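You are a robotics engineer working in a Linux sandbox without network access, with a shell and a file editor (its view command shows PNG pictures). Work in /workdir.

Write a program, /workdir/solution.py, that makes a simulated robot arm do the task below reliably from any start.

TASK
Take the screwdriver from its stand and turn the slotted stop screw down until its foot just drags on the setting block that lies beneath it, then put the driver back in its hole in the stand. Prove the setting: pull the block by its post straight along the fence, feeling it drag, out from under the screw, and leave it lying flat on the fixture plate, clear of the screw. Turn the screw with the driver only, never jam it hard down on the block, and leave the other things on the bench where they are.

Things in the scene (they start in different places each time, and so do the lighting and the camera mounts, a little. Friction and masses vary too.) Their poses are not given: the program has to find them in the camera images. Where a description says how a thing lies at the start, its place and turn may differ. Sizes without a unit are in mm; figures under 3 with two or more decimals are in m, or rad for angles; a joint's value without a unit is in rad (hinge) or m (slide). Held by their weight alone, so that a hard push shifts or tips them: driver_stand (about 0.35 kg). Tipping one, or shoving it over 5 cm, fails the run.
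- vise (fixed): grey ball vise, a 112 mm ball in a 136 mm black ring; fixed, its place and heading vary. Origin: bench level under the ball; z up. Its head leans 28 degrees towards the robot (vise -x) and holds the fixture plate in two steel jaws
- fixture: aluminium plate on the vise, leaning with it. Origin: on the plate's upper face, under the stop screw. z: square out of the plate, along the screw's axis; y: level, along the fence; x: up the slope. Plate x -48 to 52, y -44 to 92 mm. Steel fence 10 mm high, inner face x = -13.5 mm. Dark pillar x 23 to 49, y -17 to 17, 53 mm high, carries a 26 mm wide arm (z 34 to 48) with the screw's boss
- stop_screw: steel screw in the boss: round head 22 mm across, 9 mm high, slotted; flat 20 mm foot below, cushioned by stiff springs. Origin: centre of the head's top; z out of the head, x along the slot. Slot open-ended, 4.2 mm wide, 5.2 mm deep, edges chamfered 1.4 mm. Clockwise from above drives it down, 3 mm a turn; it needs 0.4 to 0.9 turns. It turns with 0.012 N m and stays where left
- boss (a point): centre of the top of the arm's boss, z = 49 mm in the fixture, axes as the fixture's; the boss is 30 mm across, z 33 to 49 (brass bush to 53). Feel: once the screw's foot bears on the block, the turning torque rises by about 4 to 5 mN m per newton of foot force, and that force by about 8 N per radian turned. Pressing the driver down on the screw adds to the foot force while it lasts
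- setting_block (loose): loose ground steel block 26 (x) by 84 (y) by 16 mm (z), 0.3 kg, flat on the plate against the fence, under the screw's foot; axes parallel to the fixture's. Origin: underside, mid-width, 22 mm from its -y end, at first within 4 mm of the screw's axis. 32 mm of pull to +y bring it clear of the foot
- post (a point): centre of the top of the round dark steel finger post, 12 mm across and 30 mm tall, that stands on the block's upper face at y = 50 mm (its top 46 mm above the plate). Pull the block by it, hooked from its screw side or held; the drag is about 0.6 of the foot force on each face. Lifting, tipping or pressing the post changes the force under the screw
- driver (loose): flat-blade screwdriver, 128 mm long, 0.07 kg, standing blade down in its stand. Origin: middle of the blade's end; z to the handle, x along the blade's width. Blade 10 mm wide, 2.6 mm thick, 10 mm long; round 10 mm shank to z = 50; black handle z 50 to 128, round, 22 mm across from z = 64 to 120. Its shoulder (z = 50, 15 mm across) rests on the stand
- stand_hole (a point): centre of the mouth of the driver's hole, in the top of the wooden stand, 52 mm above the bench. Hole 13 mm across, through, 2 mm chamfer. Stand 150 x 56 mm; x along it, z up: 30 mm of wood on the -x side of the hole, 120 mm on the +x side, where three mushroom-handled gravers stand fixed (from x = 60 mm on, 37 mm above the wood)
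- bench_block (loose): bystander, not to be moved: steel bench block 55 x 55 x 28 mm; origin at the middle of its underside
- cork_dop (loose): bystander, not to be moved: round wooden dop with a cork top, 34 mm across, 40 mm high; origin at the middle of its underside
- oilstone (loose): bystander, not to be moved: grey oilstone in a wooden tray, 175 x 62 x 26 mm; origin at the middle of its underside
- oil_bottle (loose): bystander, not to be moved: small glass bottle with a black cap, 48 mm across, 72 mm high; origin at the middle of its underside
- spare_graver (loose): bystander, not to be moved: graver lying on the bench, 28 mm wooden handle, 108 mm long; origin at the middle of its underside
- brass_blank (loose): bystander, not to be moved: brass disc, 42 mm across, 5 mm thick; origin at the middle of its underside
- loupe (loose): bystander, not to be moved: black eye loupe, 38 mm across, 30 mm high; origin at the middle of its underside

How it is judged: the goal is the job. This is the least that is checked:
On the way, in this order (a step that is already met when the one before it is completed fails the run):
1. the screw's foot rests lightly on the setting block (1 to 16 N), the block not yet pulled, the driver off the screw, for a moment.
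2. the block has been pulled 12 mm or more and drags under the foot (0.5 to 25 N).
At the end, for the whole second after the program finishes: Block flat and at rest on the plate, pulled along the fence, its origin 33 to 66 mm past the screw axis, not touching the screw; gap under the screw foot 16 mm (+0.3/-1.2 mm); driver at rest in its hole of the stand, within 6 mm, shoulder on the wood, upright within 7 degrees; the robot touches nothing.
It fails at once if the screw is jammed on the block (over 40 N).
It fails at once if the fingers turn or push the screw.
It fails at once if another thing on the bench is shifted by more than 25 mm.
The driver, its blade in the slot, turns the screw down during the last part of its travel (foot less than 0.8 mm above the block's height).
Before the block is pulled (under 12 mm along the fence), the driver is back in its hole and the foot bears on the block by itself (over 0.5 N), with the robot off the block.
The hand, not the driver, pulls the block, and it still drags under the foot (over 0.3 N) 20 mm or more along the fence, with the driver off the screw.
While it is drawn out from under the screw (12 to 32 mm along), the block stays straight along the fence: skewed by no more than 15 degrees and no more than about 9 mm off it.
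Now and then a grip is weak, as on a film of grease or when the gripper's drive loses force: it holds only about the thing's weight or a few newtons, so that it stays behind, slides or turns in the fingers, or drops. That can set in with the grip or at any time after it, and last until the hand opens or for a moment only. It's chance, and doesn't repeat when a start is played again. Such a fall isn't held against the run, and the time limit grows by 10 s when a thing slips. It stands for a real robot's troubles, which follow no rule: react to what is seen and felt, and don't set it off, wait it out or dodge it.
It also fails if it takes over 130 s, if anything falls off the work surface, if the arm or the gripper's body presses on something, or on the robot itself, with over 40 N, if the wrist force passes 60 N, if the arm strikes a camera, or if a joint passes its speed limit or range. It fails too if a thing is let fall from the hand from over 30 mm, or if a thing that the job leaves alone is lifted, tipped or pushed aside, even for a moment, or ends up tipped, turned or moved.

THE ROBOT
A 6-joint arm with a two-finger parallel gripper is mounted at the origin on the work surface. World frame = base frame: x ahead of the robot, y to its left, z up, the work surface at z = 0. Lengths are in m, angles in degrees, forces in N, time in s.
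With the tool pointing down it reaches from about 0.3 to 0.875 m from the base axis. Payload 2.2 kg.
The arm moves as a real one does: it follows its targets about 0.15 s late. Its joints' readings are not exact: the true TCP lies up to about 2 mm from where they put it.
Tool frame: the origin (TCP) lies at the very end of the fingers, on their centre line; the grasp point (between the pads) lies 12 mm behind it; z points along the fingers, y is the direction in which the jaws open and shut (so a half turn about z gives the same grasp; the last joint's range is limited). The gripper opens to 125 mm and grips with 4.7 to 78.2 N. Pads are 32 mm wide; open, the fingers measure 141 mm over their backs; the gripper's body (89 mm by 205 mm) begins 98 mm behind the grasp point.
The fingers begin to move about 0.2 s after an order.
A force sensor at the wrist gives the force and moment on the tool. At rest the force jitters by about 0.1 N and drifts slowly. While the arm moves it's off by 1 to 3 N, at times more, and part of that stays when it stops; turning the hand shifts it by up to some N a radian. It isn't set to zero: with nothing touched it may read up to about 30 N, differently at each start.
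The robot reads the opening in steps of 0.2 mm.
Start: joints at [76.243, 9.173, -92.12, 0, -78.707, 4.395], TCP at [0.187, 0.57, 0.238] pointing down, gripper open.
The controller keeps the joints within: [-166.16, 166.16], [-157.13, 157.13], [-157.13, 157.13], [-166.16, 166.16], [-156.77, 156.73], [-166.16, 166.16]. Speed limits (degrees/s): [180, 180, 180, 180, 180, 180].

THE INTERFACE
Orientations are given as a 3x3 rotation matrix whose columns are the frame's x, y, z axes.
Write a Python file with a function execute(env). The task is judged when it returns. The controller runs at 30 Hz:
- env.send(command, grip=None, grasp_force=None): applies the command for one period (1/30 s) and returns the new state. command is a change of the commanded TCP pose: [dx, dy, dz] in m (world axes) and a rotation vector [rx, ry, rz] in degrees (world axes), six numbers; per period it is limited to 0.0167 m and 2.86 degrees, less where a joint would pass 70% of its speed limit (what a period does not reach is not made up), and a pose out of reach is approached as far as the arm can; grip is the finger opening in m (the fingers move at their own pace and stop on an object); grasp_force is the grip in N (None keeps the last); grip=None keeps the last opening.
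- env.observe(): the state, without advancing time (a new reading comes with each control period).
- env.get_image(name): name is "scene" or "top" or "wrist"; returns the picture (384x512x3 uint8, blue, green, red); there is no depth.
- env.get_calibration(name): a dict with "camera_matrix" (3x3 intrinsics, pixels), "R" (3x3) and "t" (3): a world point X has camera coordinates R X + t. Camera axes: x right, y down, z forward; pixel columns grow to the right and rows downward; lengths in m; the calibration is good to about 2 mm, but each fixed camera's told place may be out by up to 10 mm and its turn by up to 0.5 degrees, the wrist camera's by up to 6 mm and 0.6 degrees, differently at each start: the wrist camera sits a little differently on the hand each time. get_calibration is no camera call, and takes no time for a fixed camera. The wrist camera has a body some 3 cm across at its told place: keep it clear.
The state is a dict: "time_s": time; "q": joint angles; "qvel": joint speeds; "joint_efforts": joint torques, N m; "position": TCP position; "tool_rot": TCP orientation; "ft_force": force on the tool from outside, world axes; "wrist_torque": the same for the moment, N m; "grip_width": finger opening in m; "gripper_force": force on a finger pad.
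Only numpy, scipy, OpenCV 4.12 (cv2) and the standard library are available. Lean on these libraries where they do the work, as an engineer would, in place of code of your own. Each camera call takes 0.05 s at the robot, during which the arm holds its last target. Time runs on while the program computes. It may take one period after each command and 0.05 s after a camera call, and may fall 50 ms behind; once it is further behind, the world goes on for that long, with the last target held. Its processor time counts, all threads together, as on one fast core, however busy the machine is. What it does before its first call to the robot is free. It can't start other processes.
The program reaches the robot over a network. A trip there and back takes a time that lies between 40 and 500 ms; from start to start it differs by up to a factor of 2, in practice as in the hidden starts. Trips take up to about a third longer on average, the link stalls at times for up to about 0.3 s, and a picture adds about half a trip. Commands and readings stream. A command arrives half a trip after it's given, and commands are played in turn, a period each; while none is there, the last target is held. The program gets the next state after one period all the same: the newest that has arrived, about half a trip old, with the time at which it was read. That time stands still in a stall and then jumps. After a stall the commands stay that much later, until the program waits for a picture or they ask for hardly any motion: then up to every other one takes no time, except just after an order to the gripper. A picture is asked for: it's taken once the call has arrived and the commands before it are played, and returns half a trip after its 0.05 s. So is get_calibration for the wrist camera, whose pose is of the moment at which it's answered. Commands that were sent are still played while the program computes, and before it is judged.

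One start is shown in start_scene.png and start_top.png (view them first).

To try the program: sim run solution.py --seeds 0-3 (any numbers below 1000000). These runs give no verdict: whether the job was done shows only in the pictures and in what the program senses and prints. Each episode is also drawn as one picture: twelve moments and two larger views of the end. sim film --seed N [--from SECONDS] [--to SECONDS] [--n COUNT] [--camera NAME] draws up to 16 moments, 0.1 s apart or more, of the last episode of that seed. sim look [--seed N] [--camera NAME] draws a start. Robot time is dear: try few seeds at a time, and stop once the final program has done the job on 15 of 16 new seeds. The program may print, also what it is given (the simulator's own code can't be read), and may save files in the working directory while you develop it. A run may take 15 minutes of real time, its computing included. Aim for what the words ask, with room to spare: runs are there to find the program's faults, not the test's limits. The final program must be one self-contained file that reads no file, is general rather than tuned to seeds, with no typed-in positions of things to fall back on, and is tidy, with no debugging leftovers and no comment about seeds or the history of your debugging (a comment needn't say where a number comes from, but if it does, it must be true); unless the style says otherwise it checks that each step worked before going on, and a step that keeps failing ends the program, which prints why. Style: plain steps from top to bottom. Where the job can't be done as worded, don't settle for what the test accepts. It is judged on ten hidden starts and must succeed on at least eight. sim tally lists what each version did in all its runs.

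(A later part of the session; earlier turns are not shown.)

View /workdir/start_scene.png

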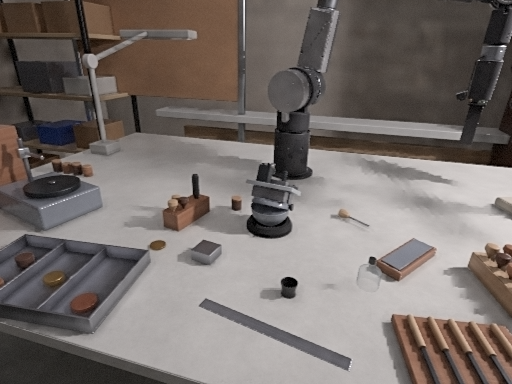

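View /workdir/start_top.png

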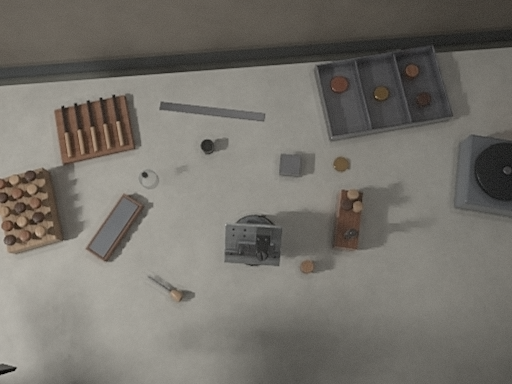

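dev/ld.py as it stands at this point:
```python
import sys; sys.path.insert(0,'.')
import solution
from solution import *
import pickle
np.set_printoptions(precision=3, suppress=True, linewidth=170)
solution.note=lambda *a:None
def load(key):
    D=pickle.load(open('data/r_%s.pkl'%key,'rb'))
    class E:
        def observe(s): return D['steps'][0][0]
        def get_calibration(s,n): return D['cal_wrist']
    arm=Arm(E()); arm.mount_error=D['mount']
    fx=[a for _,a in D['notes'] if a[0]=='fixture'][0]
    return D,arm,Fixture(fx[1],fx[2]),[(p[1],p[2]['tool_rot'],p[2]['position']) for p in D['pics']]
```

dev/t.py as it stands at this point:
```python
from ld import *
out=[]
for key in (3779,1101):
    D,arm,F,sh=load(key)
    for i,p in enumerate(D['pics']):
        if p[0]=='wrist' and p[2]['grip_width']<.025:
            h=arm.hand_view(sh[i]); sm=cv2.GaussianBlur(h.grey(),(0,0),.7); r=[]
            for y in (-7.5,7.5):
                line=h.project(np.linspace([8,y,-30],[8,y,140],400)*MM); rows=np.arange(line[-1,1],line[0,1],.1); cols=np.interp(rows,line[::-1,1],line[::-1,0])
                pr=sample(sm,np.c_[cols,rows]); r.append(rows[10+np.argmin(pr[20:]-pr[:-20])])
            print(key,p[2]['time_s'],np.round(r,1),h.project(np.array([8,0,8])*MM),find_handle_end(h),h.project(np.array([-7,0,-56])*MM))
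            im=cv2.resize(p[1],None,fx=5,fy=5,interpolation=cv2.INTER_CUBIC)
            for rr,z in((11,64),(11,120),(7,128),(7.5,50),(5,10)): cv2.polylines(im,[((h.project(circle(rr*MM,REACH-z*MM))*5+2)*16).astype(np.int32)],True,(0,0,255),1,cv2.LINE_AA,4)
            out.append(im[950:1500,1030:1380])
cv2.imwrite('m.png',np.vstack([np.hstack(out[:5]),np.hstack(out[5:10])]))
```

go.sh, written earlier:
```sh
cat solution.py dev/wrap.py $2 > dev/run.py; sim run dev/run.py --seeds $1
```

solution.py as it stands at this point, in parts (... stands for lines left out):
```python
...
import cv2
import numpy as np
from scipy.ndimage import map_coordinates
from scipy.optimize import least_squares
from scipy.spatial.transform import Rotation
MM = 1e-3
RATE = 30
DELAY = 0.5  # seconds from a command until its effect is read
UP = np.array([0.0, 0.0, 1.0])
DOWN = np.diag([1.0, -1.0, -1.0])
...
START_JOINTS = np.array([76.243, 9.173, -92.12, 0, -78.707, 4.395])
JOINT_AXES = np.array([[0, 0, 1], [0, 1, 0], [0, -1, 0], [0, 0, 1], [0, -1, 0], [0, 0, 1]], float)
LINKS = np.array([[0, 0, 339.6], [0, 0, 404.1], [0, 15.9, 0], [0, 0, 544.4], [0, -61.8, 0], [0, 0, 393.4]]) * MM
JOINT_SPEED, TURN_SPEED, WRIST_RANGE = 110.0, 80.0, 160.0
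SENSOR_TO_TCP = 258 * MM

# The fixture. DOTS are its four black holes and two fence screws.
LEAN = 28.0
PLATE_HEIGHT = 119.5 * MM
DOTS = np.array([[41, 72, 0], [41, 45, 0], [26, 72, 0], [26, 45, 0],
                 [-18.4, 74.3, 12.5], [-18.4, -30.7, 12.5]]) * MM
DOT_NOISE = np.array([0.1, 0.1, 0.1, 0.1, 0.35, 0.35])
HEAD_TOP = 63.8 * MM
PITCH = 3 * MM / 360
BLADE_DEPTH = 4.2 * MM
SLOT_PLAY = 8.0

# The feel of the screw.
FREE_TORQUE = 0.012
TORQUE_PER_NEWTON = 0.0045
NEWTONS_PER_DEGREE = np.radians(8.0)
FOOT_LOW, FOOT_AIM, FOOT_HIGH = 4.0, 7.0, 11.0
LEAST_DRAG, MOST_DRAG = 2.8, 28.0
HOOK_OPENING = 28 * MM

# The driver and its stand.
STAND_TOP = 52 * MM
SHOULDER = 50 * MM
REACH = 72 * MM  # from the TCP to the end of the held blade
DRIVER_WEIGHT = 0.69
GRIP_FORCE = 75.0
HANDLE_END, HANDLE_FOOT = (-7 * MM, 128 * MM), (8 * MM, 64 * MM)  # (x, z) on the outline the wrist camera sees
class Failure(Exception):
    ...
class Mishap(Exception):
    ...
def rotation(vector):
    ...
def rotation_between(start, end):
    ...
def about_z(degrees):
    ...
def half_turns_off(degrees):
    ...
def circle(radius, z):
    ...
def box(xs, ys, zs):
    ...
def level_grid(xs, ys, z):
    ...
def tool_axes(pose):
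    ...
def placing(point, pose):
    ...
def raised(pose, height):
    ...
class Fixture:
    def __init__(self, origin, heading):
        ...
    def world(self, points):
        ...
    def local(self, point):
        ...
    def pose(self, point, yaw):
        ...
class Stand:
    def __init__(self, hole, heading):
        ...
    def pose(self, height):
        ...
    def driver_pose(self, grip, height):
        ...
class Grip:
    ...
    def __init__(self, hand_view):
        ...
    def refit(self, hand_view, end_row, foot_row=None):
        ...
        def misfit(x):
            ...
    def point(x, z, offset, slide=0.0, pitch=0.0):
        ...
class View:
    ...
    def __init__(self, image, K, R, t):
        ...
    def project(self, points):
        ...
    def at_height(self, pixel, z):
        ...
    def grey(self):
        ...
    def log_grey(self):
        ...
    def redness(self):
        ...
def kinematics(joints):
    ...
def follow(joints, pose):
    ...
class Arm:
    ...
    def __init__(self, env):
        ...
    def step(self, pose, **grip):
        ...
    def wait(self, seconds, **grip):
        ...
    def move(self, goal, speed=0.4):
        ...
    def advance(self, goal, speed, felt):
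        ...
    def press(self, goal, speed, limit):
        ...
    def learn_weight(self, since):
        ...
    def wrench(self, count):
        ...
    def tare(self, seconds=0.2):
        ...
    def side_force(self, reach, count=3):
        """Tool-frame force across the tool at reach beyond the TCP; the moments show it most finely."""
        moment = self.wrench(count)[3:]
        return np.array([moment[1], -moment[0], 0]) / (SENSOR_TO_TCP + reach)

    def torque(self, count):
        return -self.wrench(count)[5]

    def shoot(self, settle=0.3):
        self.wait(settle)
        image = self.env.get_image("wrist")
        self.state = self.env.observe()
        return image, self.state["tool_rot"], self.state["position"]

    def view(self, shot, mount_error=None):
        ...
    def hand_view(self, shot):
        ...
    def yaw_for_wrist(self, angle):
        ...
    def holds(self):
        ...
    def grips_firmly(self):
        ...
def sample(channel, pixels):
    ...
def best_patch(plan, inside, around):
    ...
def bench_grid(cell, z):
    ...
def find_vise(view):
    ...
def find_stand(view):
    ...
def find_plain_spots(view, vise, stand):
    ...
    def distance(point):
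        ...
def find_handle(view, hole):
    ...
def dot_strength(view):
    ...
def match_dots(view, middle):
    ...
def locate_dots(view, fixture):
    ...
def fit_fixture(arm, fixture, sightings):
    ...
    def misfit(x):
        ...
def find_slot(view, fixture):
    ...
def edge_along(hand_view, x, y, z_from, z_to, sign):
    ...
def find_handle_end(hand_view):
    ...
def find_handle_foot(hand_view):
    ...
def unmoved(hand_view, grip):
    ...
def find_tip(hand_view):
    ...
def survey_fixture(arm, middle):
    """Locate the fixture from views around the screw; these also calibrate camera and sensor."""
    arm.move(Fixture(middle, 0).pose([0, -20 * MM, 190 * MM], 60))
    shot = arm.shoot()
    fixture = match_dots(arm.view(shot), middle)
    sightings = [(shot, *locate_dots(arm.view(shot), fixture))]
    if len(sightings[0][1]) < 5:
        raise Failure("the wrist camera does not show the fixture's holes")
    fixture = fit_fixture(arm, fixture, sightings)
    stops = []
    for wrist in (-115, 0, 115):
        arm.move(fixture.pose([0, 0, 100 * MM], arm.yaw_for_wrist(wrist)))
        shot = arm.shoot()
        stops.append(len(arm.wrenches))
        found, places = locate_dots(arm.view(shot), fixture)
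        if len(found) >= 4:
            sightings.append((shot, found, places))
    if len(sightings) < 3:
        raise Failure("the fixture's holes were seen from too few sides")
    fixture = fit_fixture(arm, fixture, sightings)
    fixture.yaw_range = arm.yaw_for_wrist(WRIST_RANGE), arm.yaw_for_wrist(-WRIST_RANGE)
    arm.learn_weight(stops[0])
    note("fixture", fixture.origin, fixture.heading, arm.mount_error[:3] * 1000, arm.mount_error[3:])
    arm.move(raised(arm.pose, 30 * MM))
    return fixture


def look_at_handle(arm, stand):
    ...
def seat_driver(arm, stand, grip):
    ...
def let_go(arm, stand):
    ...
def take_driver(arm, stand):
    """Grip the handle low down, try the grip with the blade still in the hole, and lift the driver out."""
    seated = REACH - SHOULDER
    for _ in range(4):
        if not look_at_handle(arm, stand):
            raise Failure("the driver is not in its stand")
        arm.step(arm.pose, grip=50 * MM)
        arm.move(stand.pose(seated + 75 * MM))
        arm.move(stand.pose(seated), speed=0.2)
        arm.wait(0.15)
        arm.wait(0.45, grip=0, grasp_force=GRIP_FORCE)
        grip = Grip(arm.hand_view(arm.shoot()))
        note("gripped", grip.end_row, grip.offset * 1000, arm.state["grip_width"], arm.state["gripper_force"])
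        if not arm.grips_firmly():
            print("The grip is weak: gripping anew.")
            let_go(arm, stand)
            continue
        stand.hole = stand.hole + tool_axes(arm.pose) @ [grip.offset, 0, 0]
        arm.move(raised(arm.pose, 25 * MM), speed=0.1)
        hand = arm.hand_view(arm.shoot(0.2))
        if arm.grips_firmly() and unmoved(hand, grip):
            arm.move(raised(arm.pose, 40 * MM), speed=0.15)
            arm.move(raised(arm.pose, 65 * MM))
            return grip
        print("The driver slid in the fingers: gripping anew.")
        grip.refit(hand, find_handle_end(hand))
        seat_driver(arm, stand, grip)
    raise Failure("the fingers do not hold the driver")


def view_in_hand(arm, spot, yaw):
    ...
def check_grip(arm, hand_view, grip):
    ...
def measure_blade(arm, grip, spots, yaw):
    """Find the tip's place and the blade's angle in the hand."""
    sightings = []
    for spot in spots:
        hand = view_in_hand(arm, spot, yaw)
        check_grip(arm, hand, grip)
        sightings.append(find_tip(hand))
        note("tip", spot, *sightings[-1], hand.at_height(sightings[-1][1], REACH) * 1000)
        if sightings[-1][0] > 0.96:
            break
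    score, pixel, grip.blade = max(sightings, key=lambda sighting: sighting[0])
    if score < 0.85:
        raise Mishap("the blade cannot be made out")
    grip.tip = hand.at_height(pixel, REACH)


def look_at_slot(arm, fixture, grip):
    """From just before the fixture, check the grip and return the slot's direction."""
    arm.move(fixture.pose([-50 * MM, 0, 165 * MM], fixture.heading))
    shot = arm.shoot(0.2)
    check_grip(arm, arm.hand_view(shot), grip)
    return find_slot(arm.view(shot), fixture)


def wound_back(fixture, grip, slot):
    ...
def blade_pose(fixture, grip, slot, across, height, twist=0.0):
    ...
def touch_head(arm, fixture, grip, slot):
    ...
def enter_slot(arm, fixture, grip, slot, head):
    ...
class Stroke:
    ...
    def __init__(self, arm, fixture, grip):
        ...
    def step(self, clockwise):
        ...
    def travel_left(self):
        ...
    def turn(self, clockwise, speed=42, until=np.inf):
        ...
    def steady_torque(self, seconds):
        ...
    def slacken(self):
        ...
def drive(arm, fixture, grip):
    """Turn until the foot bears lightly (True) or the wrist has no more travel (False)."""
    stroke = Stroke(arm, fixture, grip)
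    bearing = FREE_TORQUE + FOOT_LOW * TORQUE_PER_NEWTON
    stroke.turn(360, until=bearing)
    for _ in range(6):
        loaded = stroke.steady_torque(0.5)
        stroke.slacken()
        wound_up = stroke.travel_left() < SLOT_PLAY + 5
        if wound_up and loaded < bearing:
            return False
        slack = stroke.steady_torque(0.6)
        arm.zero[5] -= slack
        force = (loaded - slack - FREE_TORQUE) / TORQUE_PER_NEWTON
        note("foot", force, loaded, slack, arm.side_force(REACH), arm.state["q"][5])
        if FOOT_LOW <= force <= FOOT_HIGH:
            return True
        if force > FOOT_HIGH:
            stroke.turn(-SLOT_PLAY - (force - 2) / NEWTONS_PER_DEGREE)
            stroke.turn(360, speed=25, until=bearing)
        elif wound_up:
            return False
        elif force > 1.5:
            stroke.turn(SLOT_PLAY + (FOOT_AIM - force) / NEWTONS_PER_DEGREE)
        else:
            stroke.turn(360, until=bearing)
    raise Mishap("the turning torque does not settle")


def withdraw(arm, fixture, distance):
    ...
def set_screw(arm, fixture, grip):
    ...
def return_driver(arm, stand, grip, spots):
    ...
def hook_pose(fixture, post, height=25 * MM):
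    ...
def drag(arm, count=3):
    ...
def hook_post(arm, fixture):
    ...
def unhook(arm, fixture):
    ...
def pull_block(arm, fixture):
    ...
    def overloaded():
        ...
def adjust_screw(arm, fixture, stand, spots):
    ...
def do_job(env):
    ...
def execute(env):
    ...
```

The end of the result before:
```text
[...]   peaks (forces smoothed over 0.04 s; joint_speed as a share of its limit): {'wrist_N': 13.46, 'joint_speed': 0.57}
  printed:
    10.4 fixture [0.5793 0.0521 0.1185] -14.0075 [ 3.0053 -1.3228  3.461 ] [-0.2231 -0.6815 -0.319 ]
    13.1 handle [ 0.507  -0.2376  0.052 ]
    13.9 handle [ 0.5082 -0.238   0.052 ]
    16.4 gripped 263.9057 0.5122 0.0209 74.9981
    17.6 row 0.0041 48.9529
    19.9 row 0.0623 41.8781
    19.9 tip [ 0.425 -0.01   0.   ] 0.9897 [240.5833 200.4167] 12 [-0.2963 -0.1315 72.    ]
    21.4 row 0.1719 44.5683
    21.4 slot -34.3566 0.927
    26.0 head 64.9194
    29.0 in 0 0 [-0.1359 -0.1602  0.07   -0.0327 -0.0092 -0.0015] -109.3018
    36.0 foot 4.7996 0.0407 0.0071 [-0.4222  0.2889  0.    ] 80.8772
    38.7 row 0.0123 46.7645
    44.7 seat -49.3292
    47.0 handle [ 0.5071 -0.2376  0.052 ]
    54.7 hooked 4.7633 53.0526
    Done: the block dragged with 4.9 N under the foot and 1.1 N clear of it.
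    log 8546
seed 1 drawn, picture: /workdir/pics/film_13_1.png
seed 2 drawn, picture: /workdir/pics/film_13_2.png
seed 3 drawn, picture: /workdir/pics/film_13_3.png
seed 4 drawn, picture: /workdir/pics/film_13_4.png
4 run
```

```bash
cd /workdir; cat > dev/t.py <<'E'
from ld import *
import glob
keys=[3779,1101,101101,282,3440,8546]
obs=[];acc=[]
for key in keys:
    D,arm,F,sh=load(key)
    for i,p in enumerate(D['pics']):
        if p[0]!='wrist' or abs(p[2]['tool_rot'][2,2]+.883)>.02 or p[2]['grip_width']>.025 and i>4: continue
        v=arm.view(sh[i]); f,pl=locate_dots(v,F)
        if len(f)<6: print(key,i,f); continue
        r=pl-v.project(F.world(DOTS)); obs.append((key,i,v,F,pl))
        print(key,i,r[:4].mean(0).round(2),(r-r[:4].mean(0)).round(2).ravel())
# boss outline points, per view
def boss(v,F,sh):
    out=[]; g=cv2.GaussianBlur(v.log_grey(),(0,0),.6); cam=F.local(v.centre)
    for a in np.radians(np.arange(0,360,10)):
        d=np.array([np.cos(a),np.sin(a),0])
        if d[0]>.35 or abs(d[:2]@cam[:2])>.03: continue
        rr=np.arange(12.5,18,.1); px=v.project(F.world(rr[:,None]*d*MM+[0,0,.049]))+sh
        pr=np.gradient(map_coordinates(np.exp(g),[px[:,1],px[:,0]],order=3)); j=pr.argmax()
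        if 0<j<len(rr)-1 and pr[j]>1: out.append(px[j])
    return np.array(out)
B=[boss(v,F,(pl-v.project(F.world(DOTS)))[:4].mean(0)) for _,_,v,F,pl in obs]
def res(x):
    dots=np.r_[np.c_[x[:8].reshape(4,2),np.zeros(4)],x[8:14].reshape(2,3)]*MM; r=[]
    for k,(key,i,v,F,pl) in enumerate(obs):
        d=x[16+4*k:20+4*k]; G=Fixture(F.world(d[:3]*MM),F.heading+d[3])
        r.append(((v.project(G.world(dots))-pl)/DOT_NOISE[:,None]).ravel()); r.append(d/[2,2,1,.3])
        if len(B[k]):
            o=G.local(v.centre); ray=np.c_[B[k],np.ones(len(B[k]))]@np.linalg.inv(v.K).T@v.R@G.axes; P=o+ray*((.049-o[2])/ray[:,2])[:,None]
            r.append((np.hypot(P[:,0],P[:,1])*1000-x[14])/.3)
    return np.concatenate(r)
x=np.r_[DOTS[:4,:2].ravel()*1000,DOTS[4:].ravel()*1000,15,0,np.zeros(4*len(obs))]
x=least_squares(res,x,loss='soft_l1',f_scale=1.5,max_nfev=25).x; print(x[:8].reshape(4,2),x[8:14].reshape(2,3),x[14]); print(x[16:].reshape(-1,4).mean(0))
for k,o in enumerate(obs): print(o[0],o[1],x[16+4*k:20+4*k],len(B[k]))
E
python3 dev/t.py
```

```text
3779 1 [ 0.23 -0.12] [-0.05 -0.1   0.09  0.1  -0.07 -0.1   0.03  0.1   0.73 -0.17  0.07 -0.5 ]
3779 2 [-0.32 -0.3 ] [ 0.06 -0.05  0.1   0.12 -0.09 -0.1  -0.08  0.03  0.66  0.26  0.47  0.44]
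3779 3 [0.25 0.31] [ 0.01 -0.12  0.17 -0.01 -0.11 -0.07 -0.07  0.2   0.21 -0.85 -0.17 -0.27]
3779 4 [-0.22  0.37] [-0.07  0.01  0.06 -0.02 -0.03 -0.    0.05  0.01 -0.42 -1.01  0.1   0.02]
3779 9 [ 0.16 -2.93] [-0.04 -0.02  0.1  -0.02 -0.1  -0.05  0.04  0.1  -0.02 -0.26  0.17 -0.06]
3779 10 [0.57 1.51] [-0.09  0.07 -0.13 -0.2   0.2   0.13  0.02 -0.    0.83 -0.84  0.23 -1.02]
3779 11 [1.12 3.35] [ 0.03 -0.33  0.26  0.19 -0.22 -0.16 -0.07  0.3  -0.45 -0.96 -0.64  1.42]
1101 1 [0.14 0.57] [-0.01 -0.06  0.06  0.11 -0.06 -0.    0.   -0.05 -0.11 -0.85 -0.1  -0.59]
1101 2 [ 0.16 -0.32] [ 0.06  0.03 -0.01  0.14  0.06 -0.26 -0.11  0.09  0.86  0.34  0.49  0.37]
1101 3 [-0.04  0.06] [-0.11  0.07  0.07 -0.06 -0.17 -0.06  0.2   0.05 -0.94 -1.13  0.12 -0.5 ]
1101 4 [-0.41 -0.07] [-0.    0.1  -0.06 -0.12 -0.01  0.07  0.07 -0.05 -0.31  0.18 -0.83  0.63]
1101 9 [ 0.74 -2.2 ] [-0.07 -0.14  0.11 -0.02 -0.04  0.02  0.    0.15 -0.64 -0.27 -0.02 -0.01]
1101 10 [-0.11  1.97] [-0.05  0.2  -0.06 -0.15  0.07  0.08  0.05 -0.13  0.3  -0.35  0.22 -1.47]
1101 11 [-0.05  1.56] [ 0.04  0.02 -0.12 -0.13  0.02  0.16  0.06 -0.05  0.06 -0.42 -0.19 -1.28]
101101 1 [0.06 0.33] [-0.01 -0.04  0.01  0.01 -0.    0.04  0.01 -0.01 -0.19 -0.8  -0.13 -0.54]
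101101 2 [ 0.16 -0.18] [ 0.12 -0.09  0.07  0.12  0.08 -0.08 -0.27  0.04  1.15  0.08  0.6   0.21]
101101 3 [-0.03  0.24] [-0.07 -0.15  0.13 -0.01 -0.12 -0.01  0.06  0.17 -1.03 -1.39 -0.31 -0.95]
101101 4 [-0.32 -0.02] [ 0.03  0.08 -0.1  -0.04  0.06 -0.01  0.01 -0.03 -0.27 -0.43 -0.81  0.39]
101101 10 [ 0.72 -2.37] [-0.11 -0.03  0.04 -0.09 -0.07 -0.04  0.14  0.16 -0.55 -0.25 -0.11 -0.11]
101101 11 [-0.34  1.88] [-0.15  0.19 -0.08 -0.08  0.12  0.08  0.11 -0.19  0.33 -0.11  0.   -1.61]
282 1 [-0.28  0.17] [ 0.04 -0.12 -0.02  0.06 -0.09 -0.03  0.07  0.09  0.32 -0.25  0.42 -0.5 ]
282 2 [ 0.22 -0.12] [ 0.05 -0.06  0.01  0.1   0.13 -0.02 -0.19 -0.03  0.27  0.47  0.09  0.89]
282 3 [-0.    0.28] [ 0.05 -0.08  0.12  0.13 -0.11 -0.1  -0.06  0.05  0.04 -0.57  0.1  -0.57]
282 4 [-0.15 -0.11] [-0.11 -0.02  0.06 -0.15  0.01  0.11  0.04  0.06 -0.23 -0.46 -0.93  0.09]
282 10 [ 0.13 -3.71] [-0.18 -0.38 -0.01  0.06 -0.02  0.18  0.21  0.15 -0.32 -0.17  0.13  0.01]
282 11 [-0.06  1.48] [ 0.    0.4  -0.27 -0.49  0.2   0.26  0.06 -0.17  0.61 -0.45  0.95 -2.11]
3440 1 [-0.01  0.09] [ 0.05 -0.02 -0.01 -0.04 -0.02 -0.01 -0.03  0.07 -0.05 -0.33  0.03 -0.59]
3440 2 [-0.13 -0.15] [ 0.14 -0.1   0.04  0.1  -0.02 -0.07 -0.16  0.08  1.3  -0.04  0.85 -0.07]
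3440 3 [0.29 0.13] [ 0.03 -0.15  0.09 -0.02 -0.15 -0.06  0.04  0.23 -0.33 -0.76 -0.08 -0.68]
3440 4 [-0.11  0.2 ] [-0.07  0.07 -0.03 -0.02  0.06  0.03  0.04 -0.08 -0.12 -0.47 -0.25  0.43]
3440 10 [ 1.41 -2.27] [-0.17 -0.17  0.16  0.1  -0.06 -0.03  0.07  0.11 -0.4  -0.16 -0.2  -0.14]
3440 11 [0.34 1.13] [-0.03 -0.05 -0.03 -0.11  0.03  0.14  0.02  0.02  0.37 -0.2  -0.35 -0.96]
8546 1 [0.05 0.12] [ 0.08 -0.05 -0.05  0.01 -0.06  0.05  0.03 -0.01  0.35 -0.1   0.29 -0.5 ]
8546 2 [-0.04 -0.41] [ 0.01 -0.15  0.05  0.21  0.01 -0.11 -0.07  0.05  0.3   0.21  0.51  1.28]
8546 3 [0.17 0.18] [ 0.09 -0.16  0.01  0.06 -0.09 -0.16 -0.01  0.26  0.26 -0.34 -0.33 -0.15]
8546 4 [-0.16  0.13] [-0.12 -0.01  0.   -0.12 -0.05  0.1   0.17  0.03 -0.12 -0.87 -0.09  0.45]
8546 10 [ 0.53 -3.2 ] [-0.09 -0.23  0.09  0.   -0.02 -0.01  0.02  0.23  0.36 -0.1  -0.28  0.51]
[[40.493 72.082]
 [40.508 44.963]
 [25.404 72.065]
 [25.385 44.936]] [[-18.527  74.764  11.026]
 [-18.381 -30.471  11.817]] 14.570928488267095
[ 0.624 -0.204  0.146 -0.006]
3779 1 [ 0.813  0.091  0.265 -0.091] 8
3779 2 [ 0.314 -0.173 -0.333  0.166] 8
3779 3 [ 0.529 -0.445  0.751 -0.034] 6
3779 4 [ 0.626  0.702 -0.416 -0.067] 4
3779 9 [ 3.635 -0.229  0.701 -0.399] 22
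3779 10 [-0.806 -0.663 -1.373  0.451] 18
3779 11 [-4.596 -1.308  4.157 -1.145] 22
1101 1 [ 0.035 -0.61   0.023 -0.124] 0
1101 2 [0.395 0.237 0.239 0.116] 5
1101 3 [ 0.497 -0.04   0.661 -0.071] 10
1101 4 [ 1.151 -0.009 -0.511  0.043] 5
1101 9 [ 2.81  -0.951  0.909 -0.378] 12
1101 10 [-1.354  0.163 -1.122  0.473] 8
1101 11 [-1.025  0.129 -0.917  0.297] 9
101101 1 [ 0.245 -0.389 -0.257 -0.038] 1
101101 2 [ 0.551  0.267 -0.086  0.019] 6
101101 3 [ 0.21  -0.028  0.564 -0.159] 9
101101 4 [ 0.963 -0.019 -0.255  0.017] 5
101101 10 [ 3.168 -1.016  0.756 -0.198] 11
101101 11 [-1.263  0.351 -0.703  0.492] 9
282 1 [ 0.177 -0.133 -0.023  0.051] 4
282 2 [ 0.606 -0.15   0.854  0.481] 8
282 3 [ 0.427 -0.266  0.457  0.017] 5
282 4 [ 0.737  0.322 -0.754 -0.039] 5
282 10 [ 4.539 -0.485  2.086 -0.353] 16
282 11 [-0.331 -0.002 -2.437  0.989] 14
3440 1 [ 0.393 -0.07  -0.207 -0.074] 0
3440 2 [ 0.549 -0.031 -0.323  0.134] 6
3440 3 [ 0.554 -0.556  1.25  -0.037] 10
3440 4 [ 0.745  0.25  -0.128 -0.025] 5
3440 10 [ 2.833 -1.837  1.084 -0.374] 16
3440 11 [-0.667 -0.317 -0.632  0.107] 20
8546 1 [ 0.451 -0.062 -0.478 -0.122] 5
8546 2 [ 0.462 -0.295  0.787  0.699] 8
8546 3 [ 0.36  -0.188  1.238 -0.273] 6
8546 4 [ 0.66   0.708 -1.1   -0.074] 5
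8546 10 [ 3.707 -0.511  0.69  -0.71 ] 18
```

```bash
cd /workdir; python3 - <<'E'
s=open('solution.py').read()
def rep(a,b):
    global s
    assert s.count(a)==1,(s.count(a),a); s=s.replace(a,b)
rep('''[[41, 72, 0], [41, 45, 0], [26, 72, 0], [26, 45, 0],
                 [-18.4, 74.3, 12.5], [-18.4, -30.7, 12.5]]''','''[[40.5, 72.05, 0], [40.5, 44.95, 0], [25.4, 72.05, 0], [25.4, 44.95, 0],
                 [-18.5, 74.7, 11.2], [-18.5, -30.5, 11.5]]''')
rep("[0.1, 0.1, 0.1, 0.1, 0.35, 0.35]","[0.1, 0.1, 0.1, 0.1, 0.3, 0.3]")
rep("HEAD_TOP = 63.8","HEAD_TOP = 64.0")
rep("settle=0.3","settle=0.45")
rep("    shot = arm.shoot(0.2)\n    check_grip","    shot = arm.shoot()\n    check_grip")
rep("    arm.wait(0.45, grip=0,","    arm.wait(0.3, grip=0,")
rep("    grip.tip = hand.at_height(pixel, REACH)\n","    grip.tip = hand.at_height(pixel, REACH) * [1, 0, 1]  # the jaws centre the driver in y\n")
rep("bearing = FREE_TORQUE + FOOT_LOW * TORQUE_PER_NEWTON","bearing = FREE_TORQUE + FOOT_STOP * TORQUE_PER_NEWTON")
rep("FOOT_LOW, FOOT_AIM, FOOT_HIGH = 4.0, 7.0, 11.0","FOOT_LOW, FOOT_STOP, FOOT_AIM, FOOT_HIGH = 4.0, 5.0, 7.0, 11.0")
rep("= 2.8, 28.0","= 2.5, 28.0")
open('solution.py','w').write(s)
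E
sh go.sh 5-12 | grep -v -e ' row ' -e ' handle ' -e drawn -e printed
```

```text
seed 5: ran (72.51 s, 0.42 s of it while the program computed)
  peaks (forces smoothed over 0.04 s; joint_speed as a share of its limit): {'wrist_N': 13.72, 'joint_speed': 0.56}
    10.7 fixture [0.5923 0.0679 0.1191] -7.682 [ 1.4728 -3.6228  0.2292] [-0.1509 -0.0771 -0.1803]
    16.8 gripped 260.9138 0.372 0.0209 75.0
    20.3 tip [0.395 0.035 0.   ] 0.9899 [242.25   197.4167] 20 [ 0.0272  0.1225 72.    ]
    21.8 slot 72.4597 0.8484
    25.4 head 65.4677
    28.4 in 0 0 [-0.1922  0.3224 -0.2636 -0.121  -0.0439 -0.0036] -53.6411
    37.8 slot 43.1508 0.9383
    37.8 stroke 205.3885 -3.9204
    41.8 in 0 0 [-0.1688  0.7715 -0.0133 -0.2125 -0.0862 -0.0056] -24.3206
    46.6 foot 4.5376 0.0409 0.0085 [-0.0428  0.2582  0.    ] 72.2294
    55.3 seat -49.5361
    65.4 hooked 4.3975 52.5263
    Done: the block dragged with 4.9 N under the foot and 0.6 N clear of it.
    log 1691
seed 6: ran (79.57 s, 0.43 s of it while the program computed)
  peaks (forces smoothed over 0.04 s; joint_speed as a share of its limit): {'wrist_N': 16.4, 'joint_speed': 0.56}
    11.8 fixture [ 0.6057 -0.0028  0.1201] -4.2562 [ 2.0535  2.8224 -4.1121] [-0.161  -0.2411 -0.2978]
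    19.0 gripped 274.1724 0.7693 0.0209 74.9986
    22.8 tip [ 0.36  -0.165  0.   ] 0.9848 [241.9167 203.9167] 44 [ 0.3254  0.0325 72.    ]
    24.9 slot -46.6002 0.8705
    29.9 head 64.6747
    32.8 in 0 0 [ 0.3518 -0.1935 -0.2899  0.0974  0.0849 -0.0037] -159.4575
    45.2 slot -2.9892 0.9796
    45.2 stroke 311.9396 -4.4495
    49.0 in 0 0 [-0.0258  0.0016 -0.2281 -0.0401 -0.0398 -0.    ] -23.0606
    53.0 foot 6.0836 0.0413 0.0019 [0.1374 0.0718 0.    ] 41.3551
    61.8 seat -49.2497
    72.6 hooked 5.0775 55.6842
    Done: the block dragged with 5.1 N under the foot and 1.0 N clear of it.
    log 3834
seed 7: ran (65.88 s, 0.41 s of it while the program computed)
  peaks (forces smoothed over 0.04 s; joint_speed as a share of its limit): {'wrist_N': 15.09, 'joint_speed': 0.57}
    12.3 fixture [0.608  0.0956 0.1195] -9.129 [-0.6262  1.4028 -2.1868] [-0.3795 -0.209  -0.1632]
    17.9 gripped 270.8157 1.3504 0.0209 74.9996
    21.7 tip [ 0.495 -0.04   0.   ] 0.9901 [239.25   203.0833] 140 [ 0.7609 -0.0582 72.    ]
    23.6 slot -37.2369 0.9656
    27.9 head 63.9738
    30.8 in 0 0 [ 0.1945  0.0103 -0.1212 -0.0093  0.0183 -0.004 ] -57.6753
    38.2 foot 4.664 0.0426 0.0096 [0.3373 0.675  0.    ] 152.1356
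    47.9 seat -49.663
    59.0 hooked 5.1772 57.4667
    Done: the block dragged with 5.2 N under the foot and 1.1 N clear of it.
    log 2038
seed 8: ran (75.59 s, 0.42 s of it while the program computed)
  peaks (forces smoothed over 0.04 s; joint_speed as a share of its limit): {'wrist_N': 15.16, 'joint_speed': 0.55}
    11.6 fixture [0.5697 0.0612 0.12  ] 9.5573 [-1.7911  2.9385 -0.9689] [-0.156   0.0021 -0.1807]
    16.9 gripped 273.0713 0.5897 0.0209 75.0
    20.5 tip [ 0.435 -0.01   0.   ] 0.9904 [239.0833 203.75  ] 0 [ 0.4868 -0.1124 72.    ]
    22.2 slot -81.433 0.9358
    26.2 head 64.5447
    29.2 in 0 0 [-0.1109 -0.103  -0.2073 -0.015  -0.0052 -0.0033] -96.0769
    40.3 slot 38.567 0.9352
    40.3 stroke 248.9443 8.9443
    44.0 in 0 0 [-0.0502 -0.0405 -0.035   0.0025 -0.0027  0.003 ] -36.0371
    49.6 foot 7.7588 0.0479 0.001 [0.2521 0.732  0.    ] 94.3973
    58.4 seat -49.563
    68.5 hooked 6.1064 53.3158
    Done: the block dragged with 6.5 N under the foot and 0.6 N clear of it.
    log 139
seed 9: ran (75.19 s, 0.44 s of it while the program computed)
  peaks (forces smoothed over 0.04 s; joint_speed as a share of its limit): {'wrist_N': 13.03, 'joint_speed': 0.55}
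    11.4 fixture [0.5632 0.0603 0.1203] 9.349 [ 2.0424  1.6831 -0.881 ] [ 0.1189  0.0258 -0.2094]
    17.7 gripped 270.7024 -0.3001 0.0209 74.9993
    21.3 tip [ 0.385 -0.015  0.   ] 0.9918 [243.25 201.25] 40 [ 0.2809  0.0283 72.    ]
    23.0 slot 86.5364 0.9323
    27.6 head 63.7961
    30.5 in 0 0 [-0.3244  0.2915 -0.1819 -0.0763 -0.0621 -0.0022] -123.4569
    42.2 slot -13.6854 0.9684
    42.2 stroke 276.3021 -3.9197
    45.7 in 0 0 [-0.3089  0.4818 -0.2102 -0.1583 -0.1273 -0.0018] -23.2103
    49.3 foot 5.2948 0.0435 0.0077 [0.0006 0.152  0.    ] 21.8392
    57.8 seat -49.751
    68.4 hooked 4.3629 56.9333
    Done: the block dragged with 4.5 N under the foot and 0.6 N clear of it.
    log 3806
seed 10: ran (81.98 s, 0.46 s of it while the program computed)
  peaks (forces smoothed over 0.04 s; joint_speed as a share of its limit): {'wrist_N': 16.15, 'joint_speed': 0.57}
    11.1 fixture [0.5909 0.0642 0.1192] -11.905 [-3.2877  5.5048  2.1608] [ 0.1757 -0.3202 -0.1809]
    17.4 gripped 272.4423 1.7551 0.0209 74.998
    20.8 tip [0.41  0.015 0.   ] 0.9903 [236.25   204.5833] 176 [ 0.469   0.0835 72.    ]
    22.5 slot -62.9882 0.9231
    26.4 head 65.7966
    29.3 in 0 0 [ 0.0009 -0.097   0.0136 -0.0019 -0.0024  0.0029] -67.1143
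    39.1 slot 85.1775 0.9495
    39.1 stroke 218.7917 6.9573
    43.3 in 0 0 [ 0.2926  0.0415  0.0315  0.0119 -0.0074 -0.0075] -35.2473
    48.6 foot 1.4196 0.0391 0.0207 [-0.1728  0.5865  0.    ] 83.6407
    52.1 foot 6.2612 0.037 -0.0031 [0.0431 0.868  0.    ] 124.197
    57.3 missed [-0.8209 -0.6283 -4.3314  0.1689 -0.253  -0.0022] -0.0083
    59.2 missed [-0.5174 -0.4834 -4.4218  0.1731 -0.1489  0.0044] 0.3512
    64.8 seat -49.5534
    74.8 hooked 5.5692 51.8667
    Done: the block dragged with 5.7 N under the foot and 0.8 N clear of it.
    log 2433
seed 11: ran (73.73 s, 0.38 s of it while the program computed)
  peaks (forces smoothed over 0.04 s; joint_speed as a share of its limit): {'wrist_N': 12.77, 'joint_speed': 0.58}
    11.4 fixture [0.506  0.0479 0.1188] -16.118 [1.8116 4.8524 2.3145] [-0.2973  0.1473  0.0903]
    18.0 gripped 276.0286 0.3176 0.0209 74.9979
    21.4 tip [ 0.345 -0.055  0.   ] 0.9824 [243.5833 206.75  ] 36 [-0.0323 -0.0559 72.    ]
    23.5 slot 23.2085 0.9716
    26.9 head 65.1803
    29.8 in 0 0 [-0.199   0.2848 -0.4742 -0.0871 -0.0805 -0.0173] -3.832
    38.1 slot 36.1452 0.9671
    38.1 stroke 157.4842 -9.5791
    42.2 in 0 0 [-0.2018  0.2304 -0.5932 -0.0963 -0.0666 -0.0105] -16.7801
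    47.1 foot 6.2584 0.0411 0.001 [ 0.0851 -0.037   0.    ] 85.2853
    56.1 seat -49.6465
    66.9 hooked 5.5803 57.0
    Done: the block dragged with 5.6 N under the foot and 0.8 N clear of it.
    log 5700
seed 12: ran (75.24 s, 0.4 s of it while the program computed)
  peaks (forces smoothed over 0.04 s; joint_speed as a share of its limit): {'wrist_N': 16.3, 'joint_speed': 0.57}
    11.6 fixture [0.5933 0.0664 0.12  ] -11.1727 [ 0.4953 -0.0016 -3.9234] [-0.2045 -0.4399 -0.0586]
    18.3 gripped 270.9831 -0.3633 0.0209 74.9982
    22.2 tip [0.36 0.03 0.  ] 0.9754 [239.75   202.0833] 160 [-0.5732  0.5062 72.    ]
    23.9 slot 61.3544 0.9424
    27.4 head 64.1172
    30.3 in 0 0 [-0.1083 -0.3363  0.2212 -0.0027 -0.0079 -0.0014] 3.5497
    38.5 slot -85.7217 0.9228
    38.5 stroke 148.0077 0.9317
    42.6 in 0 0 [-0.0481 -0.1887 -0.1571  0.0042  0.0056 -0.0087] -29.3104
    48.6 foot 5.8886 0.0492 0.0107 [0.0197 0.4988 0.    ] 120.5857
    57.9 seat -49.5926
    68.0 hooked 5.4888 52.4
    Done: the block dragged with 5.7 N under the foot and 1.1 N clear of it.
    log 2945
8 run
```

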